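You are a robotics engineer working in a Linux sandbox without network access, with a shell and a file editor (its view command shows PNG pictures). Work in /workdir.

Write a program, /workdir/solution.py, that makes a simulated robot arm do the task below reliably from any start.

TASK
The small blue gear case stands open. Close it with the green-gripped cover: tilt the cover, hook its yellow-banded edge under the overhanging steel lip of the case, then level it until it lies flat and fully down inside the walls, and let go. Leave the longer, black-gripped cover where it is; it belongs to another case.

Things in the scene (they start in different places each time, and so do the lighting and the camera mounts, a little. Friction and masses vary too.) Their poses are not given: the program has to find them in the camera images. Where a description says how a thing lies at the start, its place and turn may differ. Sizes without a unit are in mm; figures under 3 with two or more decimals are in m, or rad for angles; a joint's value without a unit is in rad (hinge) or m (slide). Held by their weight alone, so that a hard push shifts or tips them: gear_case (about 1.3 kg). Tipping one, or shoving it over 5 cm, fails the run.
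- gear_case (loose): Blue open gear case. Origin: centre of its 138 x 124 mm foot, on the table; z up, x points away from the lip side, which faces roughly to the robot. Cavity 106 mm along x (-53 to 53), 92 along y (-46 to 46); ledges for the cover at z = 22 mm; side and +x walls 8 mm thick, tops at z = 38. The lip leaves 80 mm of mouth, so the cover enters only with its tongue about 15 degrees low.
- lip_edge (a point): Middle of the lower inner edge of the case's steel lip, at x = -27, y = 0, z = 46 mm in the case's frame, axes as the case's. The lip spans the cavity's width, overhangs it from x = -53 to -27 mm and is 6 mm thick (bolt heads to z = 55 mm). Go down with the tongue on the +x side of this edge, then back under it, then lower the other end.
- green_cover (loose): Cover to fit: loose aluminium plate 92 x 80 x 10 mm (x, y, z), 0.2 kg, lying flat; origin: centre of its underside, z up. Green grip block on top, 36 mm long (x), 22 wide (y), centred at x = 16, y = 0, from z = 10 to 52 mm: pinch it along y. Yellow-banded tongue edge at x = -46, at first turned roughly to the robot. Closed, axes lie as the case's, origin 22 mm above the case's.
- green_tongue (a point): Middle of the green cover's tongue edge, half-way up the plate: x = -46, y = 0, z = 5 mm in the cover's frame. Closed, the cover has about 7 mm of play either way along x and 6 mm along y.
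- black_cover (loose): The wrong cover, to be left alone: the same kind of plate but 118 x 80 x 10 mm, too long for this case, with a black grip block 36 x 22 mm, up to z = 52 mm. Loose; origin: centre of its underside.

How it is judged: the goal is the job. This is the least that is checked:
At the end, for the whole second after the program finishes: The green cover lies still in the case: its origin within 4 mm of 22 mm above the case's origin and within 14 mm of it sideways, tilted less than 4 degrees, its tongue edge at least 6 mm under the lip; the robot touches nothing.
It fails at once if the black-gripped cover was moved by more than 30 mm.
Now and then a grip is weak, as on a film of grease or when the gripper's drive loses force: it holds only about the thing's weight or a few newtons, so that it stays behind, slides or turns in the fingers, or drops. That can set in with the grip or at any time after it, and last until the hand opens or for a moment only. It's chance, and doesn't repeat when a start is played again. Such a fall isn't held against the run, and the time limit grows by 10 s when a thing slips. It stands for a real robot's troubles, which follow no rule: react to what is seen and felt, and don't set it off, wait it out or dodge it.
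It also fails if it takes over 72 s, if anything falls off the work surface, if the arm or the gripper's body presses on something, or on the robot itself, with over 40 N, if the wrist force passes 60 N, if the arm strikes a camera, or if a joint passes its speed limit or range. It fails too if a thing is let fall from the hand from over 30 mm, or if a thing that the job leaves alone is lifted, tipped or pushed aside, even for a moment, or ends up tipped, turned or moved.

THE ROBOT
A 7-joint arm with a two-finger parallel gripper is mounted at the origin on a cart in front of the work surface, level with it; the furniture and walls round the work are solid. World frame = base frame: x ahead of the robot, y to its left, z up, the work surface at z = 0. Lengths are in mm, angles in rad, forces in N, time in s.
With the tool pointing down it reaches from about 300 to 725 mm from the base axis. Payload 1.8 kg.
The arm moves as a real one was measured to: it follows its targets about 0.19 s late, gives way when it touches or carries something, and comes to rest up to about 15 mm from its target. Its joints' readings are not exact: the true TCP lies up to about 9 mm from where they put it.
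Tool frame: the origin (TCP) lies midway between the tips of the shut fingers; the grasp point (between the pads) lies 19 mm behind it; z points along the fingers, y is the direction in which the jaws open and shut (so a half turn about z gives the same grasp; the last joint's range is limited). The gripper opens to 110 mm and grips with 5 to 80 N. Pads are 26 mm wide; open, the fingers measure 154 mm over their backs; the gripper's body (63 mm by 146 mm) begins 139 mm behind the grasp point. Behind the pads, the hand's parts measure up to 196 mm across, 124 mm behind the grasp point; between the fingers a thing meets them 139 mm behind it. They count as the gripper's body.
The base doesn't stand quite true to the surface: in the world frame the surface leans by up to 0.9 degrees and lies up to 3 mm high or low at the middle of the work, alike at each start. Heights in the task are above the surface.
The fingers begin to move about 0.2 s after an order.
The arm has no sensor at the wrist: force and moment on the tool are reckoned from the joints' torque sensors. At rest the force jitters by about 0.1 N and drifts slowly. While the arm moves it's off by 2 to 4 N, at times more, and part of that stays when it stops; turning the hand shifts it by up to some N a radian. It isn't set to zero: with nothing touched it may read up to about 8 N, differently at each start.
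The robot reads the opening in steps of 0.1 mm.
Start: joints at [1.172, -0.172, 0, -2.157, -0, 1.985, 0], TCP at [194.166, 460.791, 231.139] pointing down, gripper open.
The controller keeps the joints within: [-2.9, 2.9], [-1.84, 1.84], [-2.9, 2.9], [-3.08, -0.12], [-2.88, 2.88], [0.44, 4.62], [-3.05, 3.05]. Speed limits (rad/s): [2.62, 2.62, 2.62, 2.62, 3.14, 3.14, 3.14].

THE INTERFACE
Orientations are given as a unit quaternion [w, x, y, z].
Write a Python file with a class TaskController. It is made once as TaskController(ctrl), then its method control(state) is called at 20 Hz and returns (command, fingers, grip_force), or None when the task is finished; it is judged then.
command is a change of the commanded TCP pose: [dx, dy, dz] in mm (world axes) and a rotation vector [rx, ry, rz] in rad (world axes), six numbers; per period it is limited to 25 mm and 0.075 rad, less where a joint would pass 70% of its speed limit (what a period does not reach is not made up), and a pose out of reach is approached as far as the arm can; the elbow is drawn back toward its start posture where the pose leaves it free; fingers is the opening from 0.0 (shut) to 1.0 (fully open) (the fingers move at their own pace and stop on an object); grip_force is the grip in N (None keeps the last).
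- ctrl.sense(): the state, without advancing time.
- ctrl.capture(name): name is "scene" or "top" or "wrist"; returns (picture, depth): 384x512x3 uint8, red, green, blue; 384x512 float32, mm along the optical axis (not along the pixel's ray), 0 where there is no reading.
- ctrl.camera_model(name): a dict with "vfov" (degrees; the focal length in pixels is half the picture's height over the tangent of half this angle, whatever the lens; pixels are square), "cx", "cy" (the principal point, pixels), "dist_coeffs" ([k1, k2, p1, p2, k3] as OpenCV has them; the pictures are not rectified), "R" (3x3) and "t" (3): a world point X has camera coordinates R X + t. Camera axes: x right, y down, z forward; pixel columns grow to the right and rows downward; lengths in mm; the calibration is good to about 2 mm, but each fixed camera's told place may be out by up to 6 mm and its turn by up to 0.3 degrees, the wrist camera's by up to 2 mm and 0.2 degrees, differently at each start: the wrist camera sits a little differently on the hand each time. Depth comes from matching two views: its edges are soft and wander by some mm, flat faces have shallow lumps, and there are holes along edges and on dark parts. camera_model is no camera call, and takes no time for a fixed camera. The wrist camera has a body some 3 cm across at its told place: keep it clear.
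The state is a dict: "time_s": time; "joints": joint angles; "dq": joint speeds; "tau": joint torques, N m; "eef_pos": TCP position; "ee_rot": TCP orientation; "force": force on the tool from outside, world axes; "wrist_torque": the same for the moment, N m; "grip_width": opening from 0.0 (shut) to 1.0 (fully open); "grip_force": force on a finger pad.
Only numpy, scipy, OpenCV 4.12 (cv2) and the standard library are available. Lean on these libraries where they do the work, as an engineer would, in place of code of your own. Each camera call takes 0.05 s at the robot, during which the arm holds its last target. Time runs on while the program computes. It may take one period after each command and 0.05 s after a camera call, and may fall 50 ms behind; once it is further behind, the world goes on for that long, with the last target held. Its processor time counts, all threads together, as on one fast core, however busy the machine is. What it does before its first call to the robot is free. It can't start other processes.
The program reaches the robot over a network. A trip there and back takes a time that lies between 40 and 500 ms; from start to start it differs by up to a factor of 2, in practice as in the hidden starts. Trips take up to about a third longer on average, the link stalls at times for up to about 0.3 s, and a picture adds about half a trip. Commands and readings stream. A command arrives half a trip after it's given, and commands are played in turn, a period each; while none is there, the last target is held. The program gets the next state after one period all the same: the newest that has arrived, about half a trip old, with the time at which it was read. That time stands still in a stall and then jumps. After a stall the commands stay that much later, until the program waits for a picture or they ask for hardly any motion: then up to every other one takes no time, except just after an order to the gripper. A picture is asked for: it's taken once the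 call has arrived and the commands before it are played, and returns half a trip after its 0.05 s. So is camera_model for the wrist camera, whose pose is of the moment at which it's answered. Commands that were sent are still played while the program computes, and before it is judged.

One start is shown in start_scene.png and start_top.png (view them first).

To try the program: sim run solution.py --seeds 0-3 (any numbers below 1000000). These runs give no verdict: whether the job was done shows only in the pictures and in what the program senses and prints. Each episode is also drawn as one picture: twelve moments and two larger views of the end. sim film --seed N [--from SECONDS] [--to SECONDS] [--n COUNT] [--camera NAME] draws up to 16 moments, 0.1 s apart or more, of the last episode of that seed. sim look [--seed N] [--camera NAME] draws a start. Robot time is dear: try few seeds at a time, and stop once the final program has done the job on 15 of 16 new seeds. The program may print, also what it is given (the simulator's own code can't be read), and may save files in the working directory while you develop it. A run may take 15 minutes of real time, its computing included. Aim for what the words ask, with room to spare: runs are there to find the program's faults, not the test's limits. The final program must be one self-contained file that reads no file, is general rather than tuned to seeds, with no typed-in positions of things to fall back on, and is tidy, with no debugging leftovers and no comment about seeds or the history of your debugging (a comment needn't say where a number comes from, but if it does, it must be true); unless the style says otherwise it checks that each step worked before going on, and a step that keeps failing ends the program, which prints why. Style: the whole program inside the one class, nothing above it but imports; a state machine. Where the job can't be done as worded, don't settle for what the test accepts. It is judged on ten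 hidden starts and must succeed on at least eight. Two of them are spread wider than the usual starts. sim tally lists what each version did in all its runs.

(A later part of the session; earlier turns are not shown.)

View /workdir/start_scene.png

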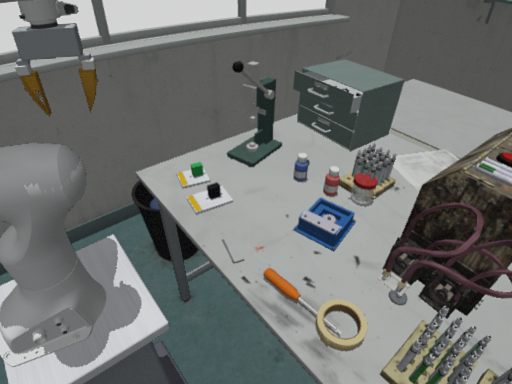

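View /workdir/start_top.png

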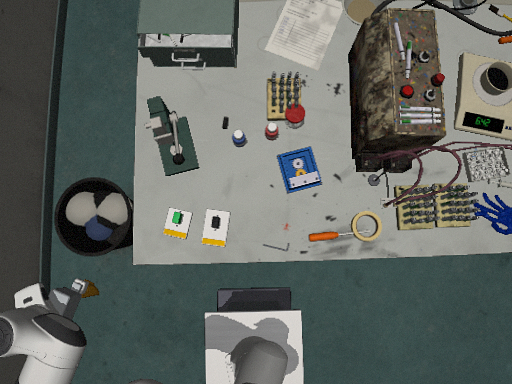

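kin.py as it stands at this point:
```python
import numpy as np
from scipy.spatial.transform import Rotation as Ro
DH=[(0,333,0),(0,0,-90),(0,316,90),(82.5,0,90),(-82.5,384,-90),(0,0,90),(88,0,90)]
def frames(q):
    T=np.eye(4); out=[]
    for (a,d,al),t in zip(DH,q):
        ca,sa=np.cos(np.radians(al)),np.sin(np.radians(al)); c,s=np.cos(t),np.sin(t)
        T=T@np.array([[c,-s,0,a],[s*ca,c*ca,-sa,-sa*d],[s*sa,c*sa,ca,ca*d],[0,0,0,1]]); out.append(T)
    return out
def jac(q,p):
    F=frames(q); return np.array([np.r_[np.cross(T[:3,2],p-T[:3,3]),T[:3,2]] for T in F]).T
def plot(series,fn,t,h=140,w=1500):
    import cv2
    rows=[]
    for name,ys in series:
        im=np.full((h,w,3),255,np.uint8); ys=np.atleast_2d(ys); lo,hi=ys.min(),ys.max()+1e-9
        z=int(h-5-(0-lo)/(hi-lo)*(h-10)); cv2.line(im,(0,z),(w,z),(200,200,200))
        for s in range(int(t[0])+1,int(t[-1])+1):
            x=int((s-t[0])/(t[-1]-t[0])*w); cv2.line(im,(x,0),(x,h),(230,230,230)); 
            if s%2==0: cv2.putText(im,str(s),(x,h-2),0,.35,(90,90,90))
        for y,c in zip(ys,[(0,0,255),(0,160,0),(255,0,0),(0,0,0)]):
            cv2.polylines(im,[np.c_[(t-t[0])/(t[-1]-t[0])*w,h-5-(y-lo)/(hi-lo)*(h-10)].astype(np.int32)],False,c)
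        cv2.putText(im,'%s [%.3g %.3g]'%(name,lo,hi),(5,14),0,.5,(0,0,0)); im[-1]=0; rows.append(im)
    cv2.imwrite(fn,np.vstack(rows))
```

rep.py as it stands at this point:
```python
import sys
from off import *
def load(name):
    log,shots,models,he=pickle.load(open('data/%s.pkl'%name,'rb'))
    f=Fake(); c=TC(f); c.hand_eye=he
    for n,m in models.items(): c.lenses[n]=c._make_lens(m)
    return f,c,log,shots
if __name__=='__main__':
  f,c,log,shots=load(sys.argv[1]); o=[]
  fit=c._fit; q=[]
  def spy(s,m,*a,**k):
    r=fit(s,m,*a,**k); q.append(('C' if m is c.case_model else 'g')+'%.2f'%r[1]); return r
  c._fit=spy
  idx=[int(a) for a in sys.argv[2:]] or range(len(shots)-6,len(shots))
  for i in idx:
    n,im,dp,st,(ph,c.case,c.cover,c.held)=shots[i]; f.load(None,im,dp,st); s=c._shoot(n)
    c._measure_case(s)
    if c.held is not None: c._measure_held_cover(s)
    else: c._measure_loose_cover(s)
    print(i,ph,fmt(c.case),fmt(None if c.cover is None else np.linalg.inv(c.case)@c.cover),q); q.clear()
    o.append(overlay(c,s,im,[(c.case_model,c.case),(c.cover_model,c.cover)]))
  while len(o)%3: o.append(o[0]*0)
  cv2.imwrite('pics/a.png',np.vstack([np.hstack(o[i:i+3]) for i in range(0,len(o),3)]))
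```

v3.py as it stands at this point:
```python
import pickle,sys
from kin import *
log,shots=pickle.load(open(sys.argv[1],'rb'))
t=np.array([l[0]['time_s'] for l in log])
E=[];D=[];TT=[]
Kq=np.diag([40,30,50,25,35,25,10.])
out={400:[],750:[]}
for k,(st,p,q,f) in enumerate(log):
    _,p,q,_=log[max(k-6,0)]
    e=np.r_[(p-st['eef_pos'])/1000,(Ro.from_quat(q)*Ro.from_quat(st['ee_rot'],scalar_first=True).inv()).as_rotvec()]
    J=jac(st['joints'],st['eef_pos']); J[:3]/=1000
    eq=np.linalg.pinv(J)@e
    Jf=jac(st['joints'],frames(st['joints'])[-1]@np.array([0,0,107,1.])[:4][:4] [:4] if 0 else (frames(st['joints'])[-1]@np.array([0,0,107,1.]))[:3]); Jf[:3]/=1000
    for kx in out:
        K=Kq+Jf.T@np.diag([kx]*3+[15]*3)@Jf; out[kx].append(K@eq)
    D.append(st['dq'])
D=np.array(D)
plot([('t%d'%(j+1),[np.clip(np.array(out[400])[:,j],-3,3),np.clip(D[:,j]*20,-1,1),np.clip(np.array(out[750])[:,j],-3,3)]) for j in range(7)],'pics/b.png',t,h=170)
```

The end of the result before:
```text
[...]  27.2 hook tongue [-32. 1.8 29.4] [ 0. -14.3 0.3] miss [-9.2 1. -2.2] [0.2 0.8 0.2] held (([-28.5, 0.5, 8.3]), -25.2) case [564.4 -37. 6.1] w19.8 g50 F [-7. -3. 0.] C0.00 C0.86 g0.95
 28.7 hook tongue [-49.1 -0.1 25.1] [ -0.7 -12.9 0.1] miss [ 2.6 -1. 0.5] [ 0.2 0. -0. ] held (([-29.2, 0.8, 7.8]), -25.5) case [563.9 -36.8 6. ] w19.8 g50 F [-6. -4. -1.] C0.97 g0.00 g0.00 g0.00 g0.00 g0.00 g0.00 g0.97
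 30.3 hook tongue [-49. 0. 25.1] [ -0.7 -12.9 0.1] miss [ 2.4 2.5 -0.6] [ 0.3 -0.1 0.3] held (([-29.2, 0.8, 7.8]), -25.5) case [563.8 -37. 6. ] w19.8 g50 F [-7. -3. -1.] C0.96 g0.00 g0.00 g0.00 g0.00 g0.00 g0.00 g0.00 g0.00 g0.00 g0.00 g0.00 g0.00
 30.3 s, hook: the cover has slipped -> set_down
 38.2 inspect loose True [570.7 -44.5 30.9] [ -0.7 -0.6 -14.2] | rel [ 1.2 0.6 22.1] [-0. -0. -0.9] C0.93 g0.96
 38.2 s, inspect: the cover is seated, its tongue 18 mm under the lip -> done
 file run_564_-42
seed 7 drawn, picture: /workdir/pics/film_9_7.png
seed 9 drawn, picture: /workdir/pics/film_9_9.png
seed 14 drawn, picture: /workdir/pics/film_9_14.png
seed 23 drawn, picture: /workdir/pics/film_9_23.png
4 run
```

```bash
cd /workdir; sed -i 's/    o.append(overlay(c,s,im,\[(c.case_model,c.case),(c.cover_model,c.cover)\]))/    o.append(overlay(c,s,im,[(c.cover_model,c.cover)])[60:,60:-60])/' rep.py; python3 rep.py run_451_-232 8 9 10; cp pics/a.png pics/a1.png;  python3 rep.py run_691_-46 3 5 11; cp pics/a.png pics/a2.png; python3 rep.py run_564_-42 9 11 12; python3 -c "
import cv2,numpy as np
cv2.imwrite('pics/a.png',np.vstack([cv2.imread('pics/%s.png'%n) for n in ('a1','a2','a')]))"
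```

View /workdir/pics/a.png

View /workdir/pics/film_9_23.png

```text
8 hook [ 455.9 -244.7    5.1] [-0.5  0.1 12.9] [ 0.3  2.9 35.4] [ -0.5 -12.6   0.1] ['C0.93', 'g0.85']
9 level [ 456.4 -245.5    5.3] [-0.7 -0.  12.9] [ 4.4  2.6 23.2] [ 0.9 -0.9  0.2] ['C0.89', 'g0.96']
10 inspect [ 455.5 -248.2    5.5] [-0.7  0.2 12.5] [ 5.8  5.1 23.1] [ 0.8 -1.1  0.5] ['C0.87', 'g0.00', 'g0.00', 'g0.16', 'g0.00', 'g0.00', 'g0.00', 'g0.00', 'g0.22', 'g0.00', 'g0.00', 'g0.00', 'g0.00', 'g0.15', 'g0.00', 'g0.00']
3 grasp [691.6 -47.    4. ] [0.  0.  9.6] [-159.9  137.7    4.1] [-0.6 -0.5 20.5] ['g0.74', 'g0.74', 'g0.74', 'g0.74', 'g0.00', 'g0.74', 'g0.74', 'g0.74', 'g0.00', 'g0.00', 'g0.00', 'g0.00']
5 carry [691.8 -54.2   8.4] [-0.7 -0.6  9.5] [-32.4   8.4  79.6] [1.1 0.2 0.9] ['C0.87', 'g0.75', 'g0.75', 'g0.75', 'g0.75', 'g0.00', 'g0.75', 'g0.75', 'g0.74', 'g0.00', 'g0.00', 'g0.00', 'g0.75']
11 level [691.8 -53.5   8.3] [-0.8 -0.6  9.8] [ 0.5  4.3 22.3] [ 0.4 -0.1  0.5] ['C0.88', 'g0.71', 'g0.71', 'g0.71', 'g0.71', 'g0.00', 'g0.71', 'g0.71', 'g0.71', 'g0.00', 'g0.00', 'g0.00', 'g0.00']
9 enter [568.9 -37.1   9.3] [  0.1  -0.5 -12.6] [33.6 -0.7 45.2] [ -0.5 -20.6  -0.2] ['C0.00', 'C0.00', 'g0.96']
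11 hook [563.9 -36.8   6. ] [  0.1   0.1 -12.9] [-4.2 -0.1 35.4] [ -0.7 -12.9   0.1] ['C0.97', 'g0.00', 'g0.00', 'g0.00', 'g0.00', 'g0.00', 'g0.00', 'g0.97']
12 hook [563.8 -37.    6. ] [  0.1   0.1 -12.9] [-4.2  0.1 35.3] [ -0.7 -12.9   0.1] ['C0.96', 'g0.00', 'g0.00', 'g0.00', 'g0.00', 'g0.00', 'g0.00', 'g0.00', 'g0.00', 'g0.00', 'g0.00', 'g0.00', 'g0.00']
```

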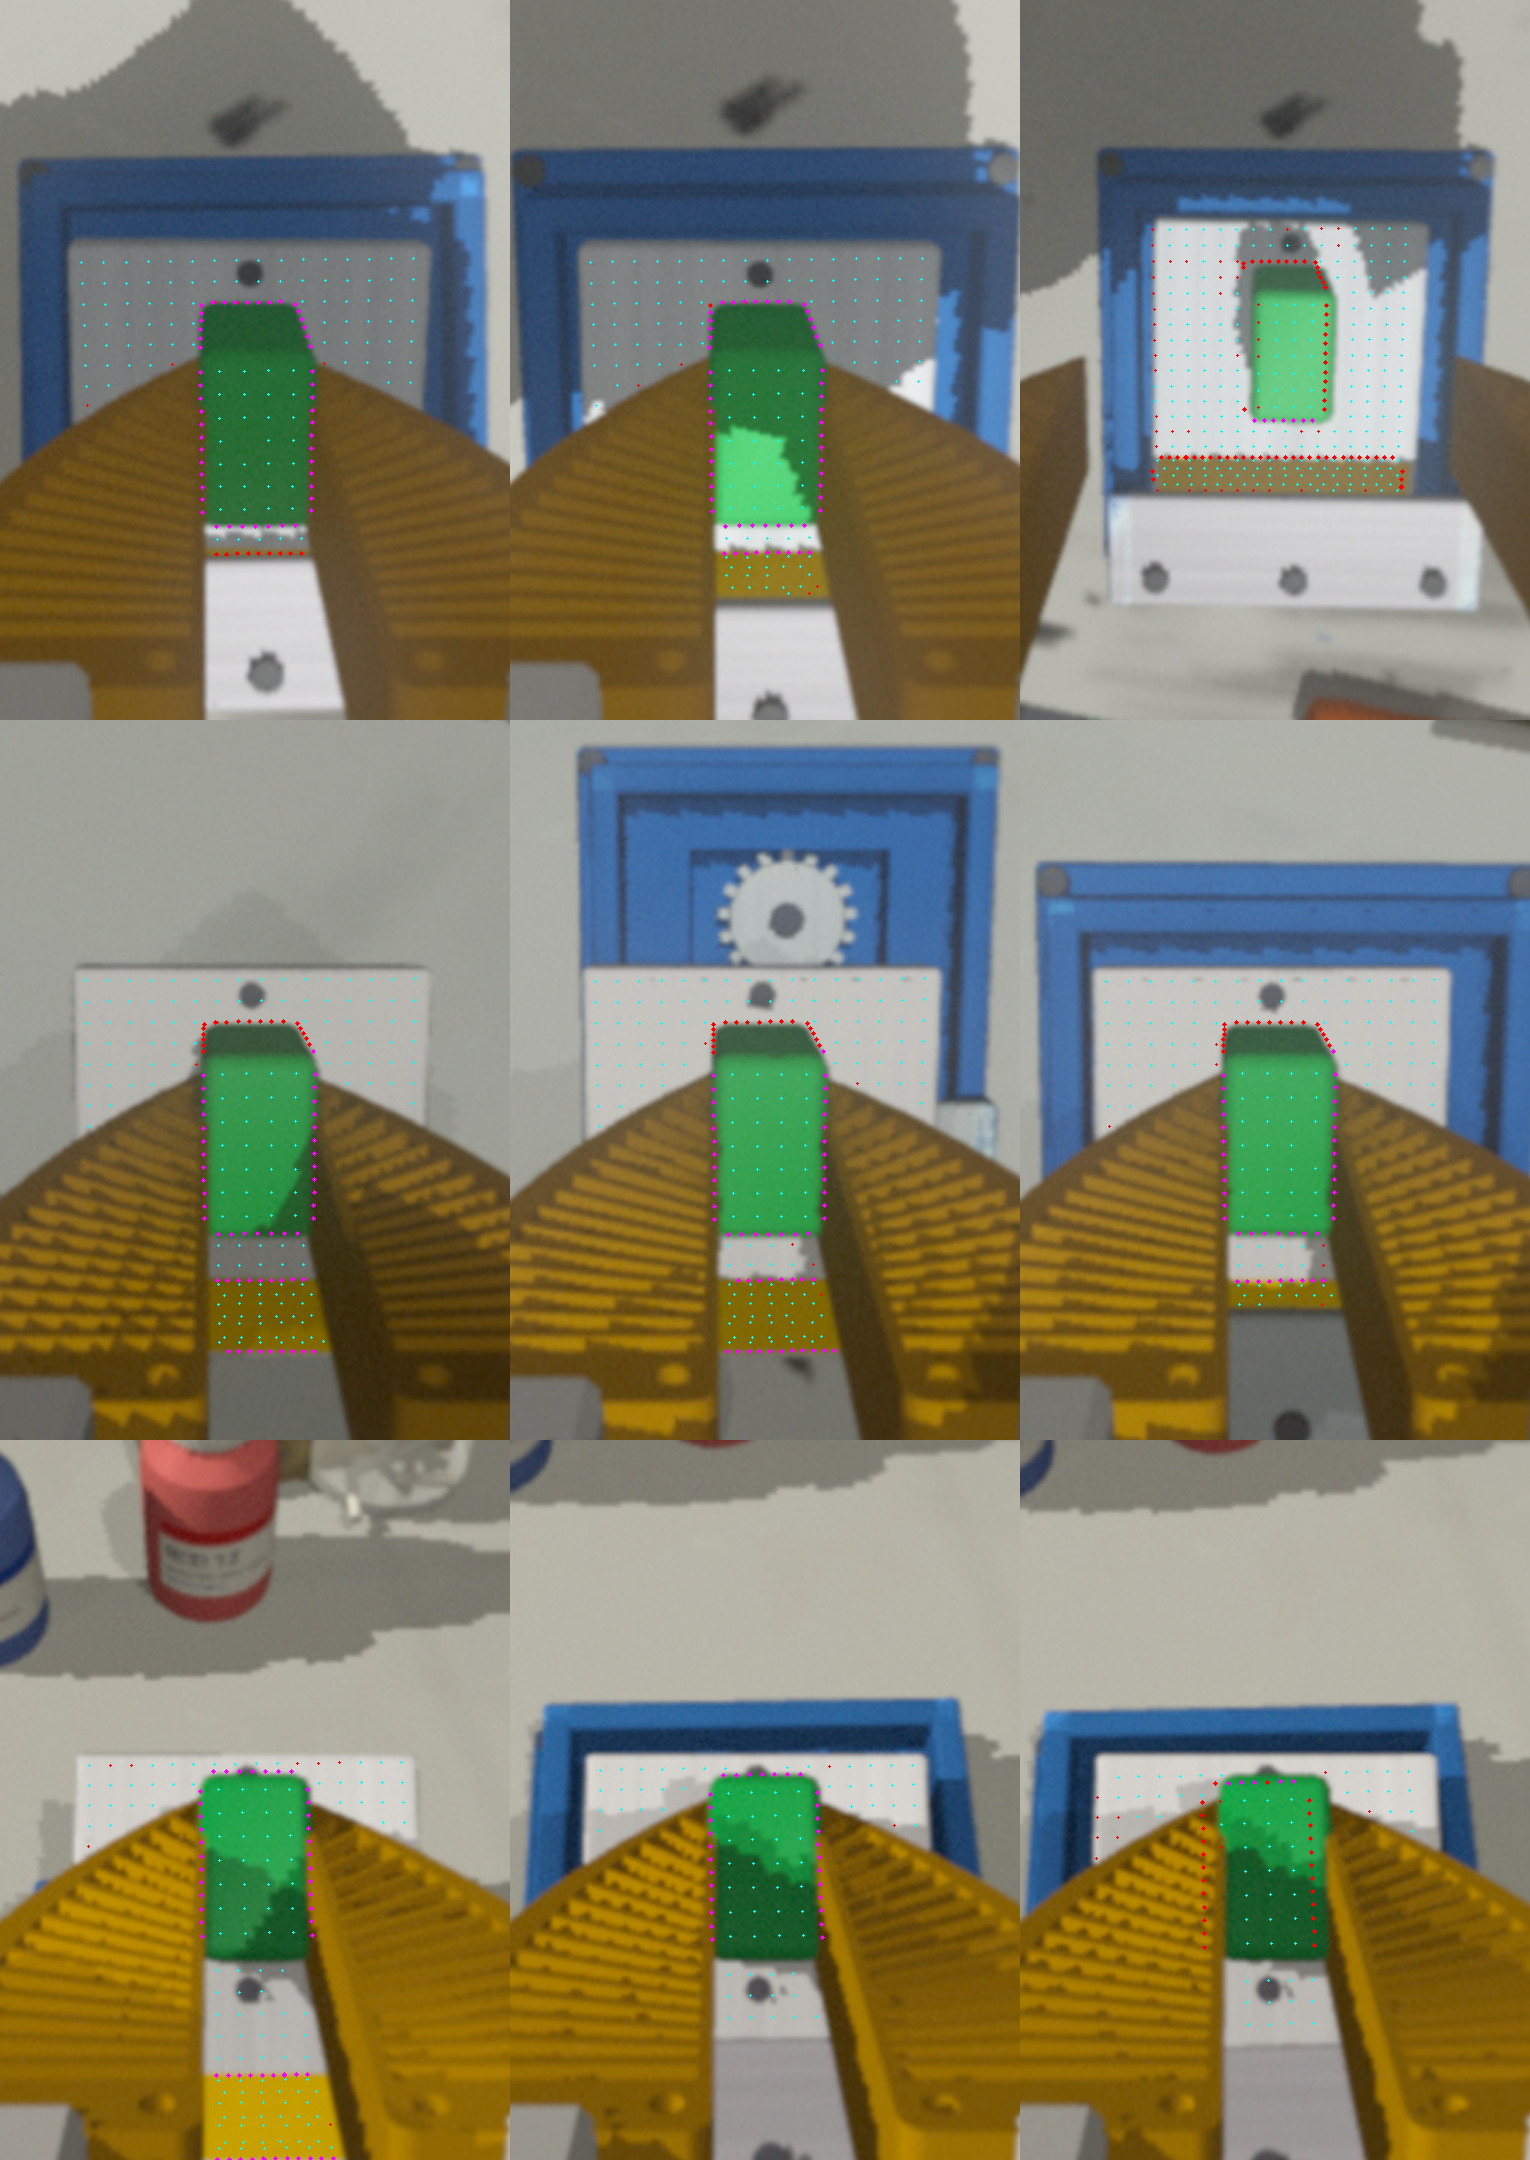

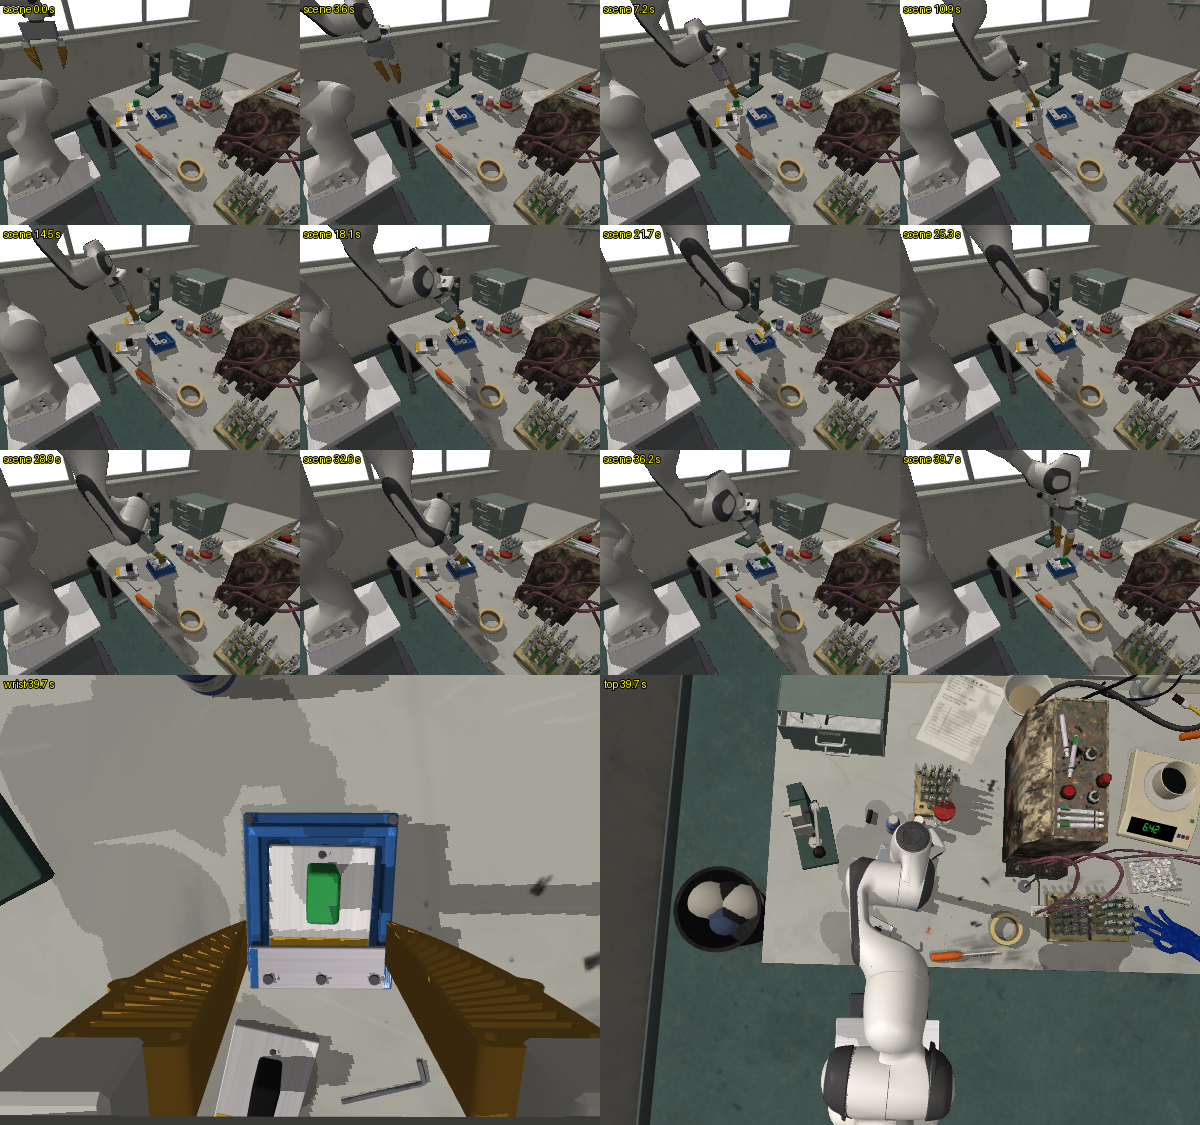

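```bash
cd /workdir; cat > v6.py <<'E'
import sys,pickle
from kin import *
from rep import *
ser=[]
for name in sys.argv[1:]:
    f,c,log,shots=load(name)
    log=[l for l in log if 12<l[0]['time_s']<27]
    t=np.array([l[0]['time_s'] for l in log]); q=np.array([l[0]['joints'] for l in log]); dq=np.array([l[0]['dq'] for l in log])
    print(name,[ (l[3],l[0]['joints'].round(2).tolist()) for l in log[::50]])
    Kq=np.diag([40,30,50,25,35,25,10.]); tau=[];ey=[]
    for k,l in enumerate(log):
        st=l[0]; c.state=st; T=c._tool(); e=c._difference(log[max(k-8,0)][2],T)*[1e-3,1e-3,1e-3,1,1,1]
        J=c._jacobian(st['joints'],T[:3,3]); F=c._jacobian(st['joints'],T[:3,3]-241.3*T[:3,2])
        tau.append((Kq+F.T@c.FLANGE_SPRINGS@F)@np.linalg.pinv(J)@e); ey.append(c._difference(log[max(k-8,0)][1],T)[:3])
    tau=np.array(tau); tt=np.interp(np.linspace(12,27,300),t,np.arange(len(t))).astype(int)
    ser+=[(name+' err xyz',np.clip(np.array(ey)[tt].T,-8,8)),('dq 1,3,5,7',np.clip(dq[tt][:,[0,2,4,6]].T,-.1,.1)),('tau 1,3,5,7',np.clip(tau[tt][:,[0,2,4,6]].T,-1.5,1.5))]
plot(ser,'pics/b.png',np.linspace(12,27,300),h=150)
E
python3 v6.py run_435_-165 run_451_-232 run_691_-46
cat > v7.py <<'E'
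import glob
from rep import *
for fn in sorted(glob.glob('data/run_*')):
    f,c,log,shots=load(fn[5:-4])
    for i in (0,1,2,len(shots)-1):
        n,im,dp,st,_=shots[i]; f.load(None,im,dp,st); s=c._shoot(n); P=c._cloud(s)
        g=s.colour['green']+c.COLOUR_LEVEL['green']; ok=s.depth>0
        cov=shots[3][4][2] if i<3 else shots[i][4][2]
        L=(P-cov[:3,3])@cov[:3,:3]; blk=ok&(np.abs(L[...,0]-16)<14)&(np.abs(L[...,1])<8)&(L[...,2]>35)&(L[...,2]<65)
        press=ok&(P[...,0]>620)&(P[...,0]<800)&(P[...,1]>170)&(P[...,1]<320)&(P[...,2]>18)&(P[...,2]<120)
        tab=ok&(np.abs(P[...,2]-5)<8)&(P[...,0]>350)&(P[...,0]<700)&(np.abs(P[...,1])<300)
        pc=lambda a,k,p: np.percentile(a[k],p).round(2) if k.any() else None
        print(fn[5:-4],n,'blk',pc(g,blk,[25,50,75]),'press',pc(g,press,[50,90,99]),'table g,y,b',[pc(s.colour[x]+c.COLOUR_LEVEL[x],tab,80) for x in ('green','yellow','blue')])
E
python3 v7.py | sed 's/np.float32//g'
```

View /workdir/pics/b.png

```text
run_435_-165 [('carry', [0.46, -0.22, -0.07, -2.52, -0.02, 2.32, 0.36]), ('enter', [-0.12, -0.21, -0.24, -2.53, -0.09, 2.34, -0.11]), ('enter', [-0.19, -0.2, -0.19, -2.74, 0.1, 2.88, -0.3]), ('hook', [-0.28, -0.16, -0.1, -2.72, 0.08, 2.8, -0.28]), ('release', [-0.32, 0.03, -0.04, -2.47, -0.01, 2.51, -0.18])]
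run_451_-232 [('carry', [-0.17, -0.09, -0.32, -2.4, -0.07, 2.33, -0.64]), ('enter', [-0.31, -0.05, -0.21, -2.5, 0.45, 2.66, -1.11]), ('hook', [-0.42, 0.0, -0.11, -2.51, 0.34, 2.68, -1.03]), ('release', [-0.43, 0.15, -0.05, -2.32, 0.04, 2.47, -0.72]), ('search', [-0.45, -0.02, -0.02, -2.24, 0.04, 2.24, -0.72])]
run_691_-46 [('carry', [0.08, 0.01, -0.12, -2.22, 0.04, 2.33, -0.43]), ('enter', [-0.03, 0.36, -0.06, -1.83, 0.07, 2.3, -0.3]), ('enter', [-0.15, 0.35, 0.08, -2.05, 0.23, 2.82, -0.44]), ('hook', [-0.14, 0.37, 0.06, -2.05, 0.17, 2.73, -0.4]), ('release', [-0.07, 0.53, 0.0, -1.72, 0.03, 2.35, -0.27])]
run_435_-165 top blk [0.32 0.32 0.33] press [0.05 0.06 0.08] table g,y,b [(0.01), (0.02), (-0.01)]
run_435_-165 scene blk [0.25 0.27 0.28] press [0.03 0.04 0.05] table g,y,b [(0.01), (0.01), (0.0)]
run_435_-165 wrist blk [0.34 0.35 0.38] press [0.02 0.03 0.04] table g,y,b [(0.01), (0.02), (-0.01)]
run_435_-165 wrist blk [0.34 0.35 0.37] press None table g,y,b [(0.0), (0.02), (-0.01)]
run_451_-232 top blk [0.33 0.35 0.36] press [0.05 0.06 0.07] table g,y,b [(0.0), (0.03), (-0.02)]
run_451_-232 scene blk [0.19 0.24 0.25] press [0.02 0.03 0.04] table g,y,b [(0.01), (0.0), (0.0)]
run_451_-232 wrist blk [0.17 0.18 0.2 ] press None table g,y,b [(0.0), (0.03), (-0.02)]
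run_451_-232 wrist blk [0.21 0.22 0.22] press None table g,y,b [(0.0), (0.03), (-0.02)]
run_525_-48 top blk [0.31 0.32 0.33] press [0.05 0.06 0.07] table g,y,b [(0.01), (0.02), (-0.01)]
run_525_-48 scene blk [0.22 0.24 0.25] press [0.02 0.03 0.04] table g,y,b [(0.01), (-0.0), (0.01)]
run_525_-48 wrist blk [0.32 0.34 0.36] press [0.04 0.05 0.06] table g,y,b [(0.01), (0.01), (-0.0)]
run_525_-48 wrist blk [0.34 0.35 0.37] press [0.04 0.05 0.06] table g,y,b [(0.01), (0.01), (-0.01)]
run_564_-42 top blk [0.35 0.37 0.39] press [0.05 0.07 0.08] table g,y,b [(0.0), (0.04), (-0.03)]
run_564_-42 scene blk [0.21 0.25 0.28] press [0.03 0.04 0.05] table g,y,b [(0.0), (0.02), (-0.01)]
run_564_-42 wrist blk [0.36 0.37 0.38] press [0.07 0.08 0.09] table g,y,b [(-0.0), (0.04), (-0.04)]
run_564_-42 wrist blk [0.34 0.35 0.36] press [0.07 0.08 0.1 ] table g,y,b [(-0.0), (0.04), (-0.04)]
run_601_-51 top blk [0.36 0.38 0.4 ] press [0.06 0.07 0.08] table g,y,b [(0.0), (0.04), (-0.04)]
run_601_-51 scene blk [0.34 0.34 0.35] press [0.05 0.06 0.07] table g,y,b [(0.01), (0.02), (-0.02)]
run_601_-51 wrist blk [0.25 0.27 0.3 ] press [0.06 0.07 0.08] table g,y,b [(-0.0), (0.03), (-0.04)]
run_601_-51 wrist blk [0.27 0.3  0.31] press [0.06 0.07 0.08] table g,y,b [(-0.0), (0.03), (-0.03)]
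run_691_-46 top blk [0.3  0.31 0.32] press [0.05 0.06 0.08] table g,y,b [(0.01), (0.02), (-0.02)]
run_691_-46 scene blk [0.29 0.3  0.31] press [0.03 0.04 0.06] table g,y,b [(0.01), (-0.0), (0.01)]
run_691_-46 wrist blk [0.26 0.27 0.28] press [0.05 0.05 0.06] table g,y,b [(0.01), (0.02), (-0.02)]
run_691_-46 wrist blk [0.24 0.25 0.26] press [0.05 0.06 0.06] table g,y,b [(0.01), (0.02), (-0.02)]
```

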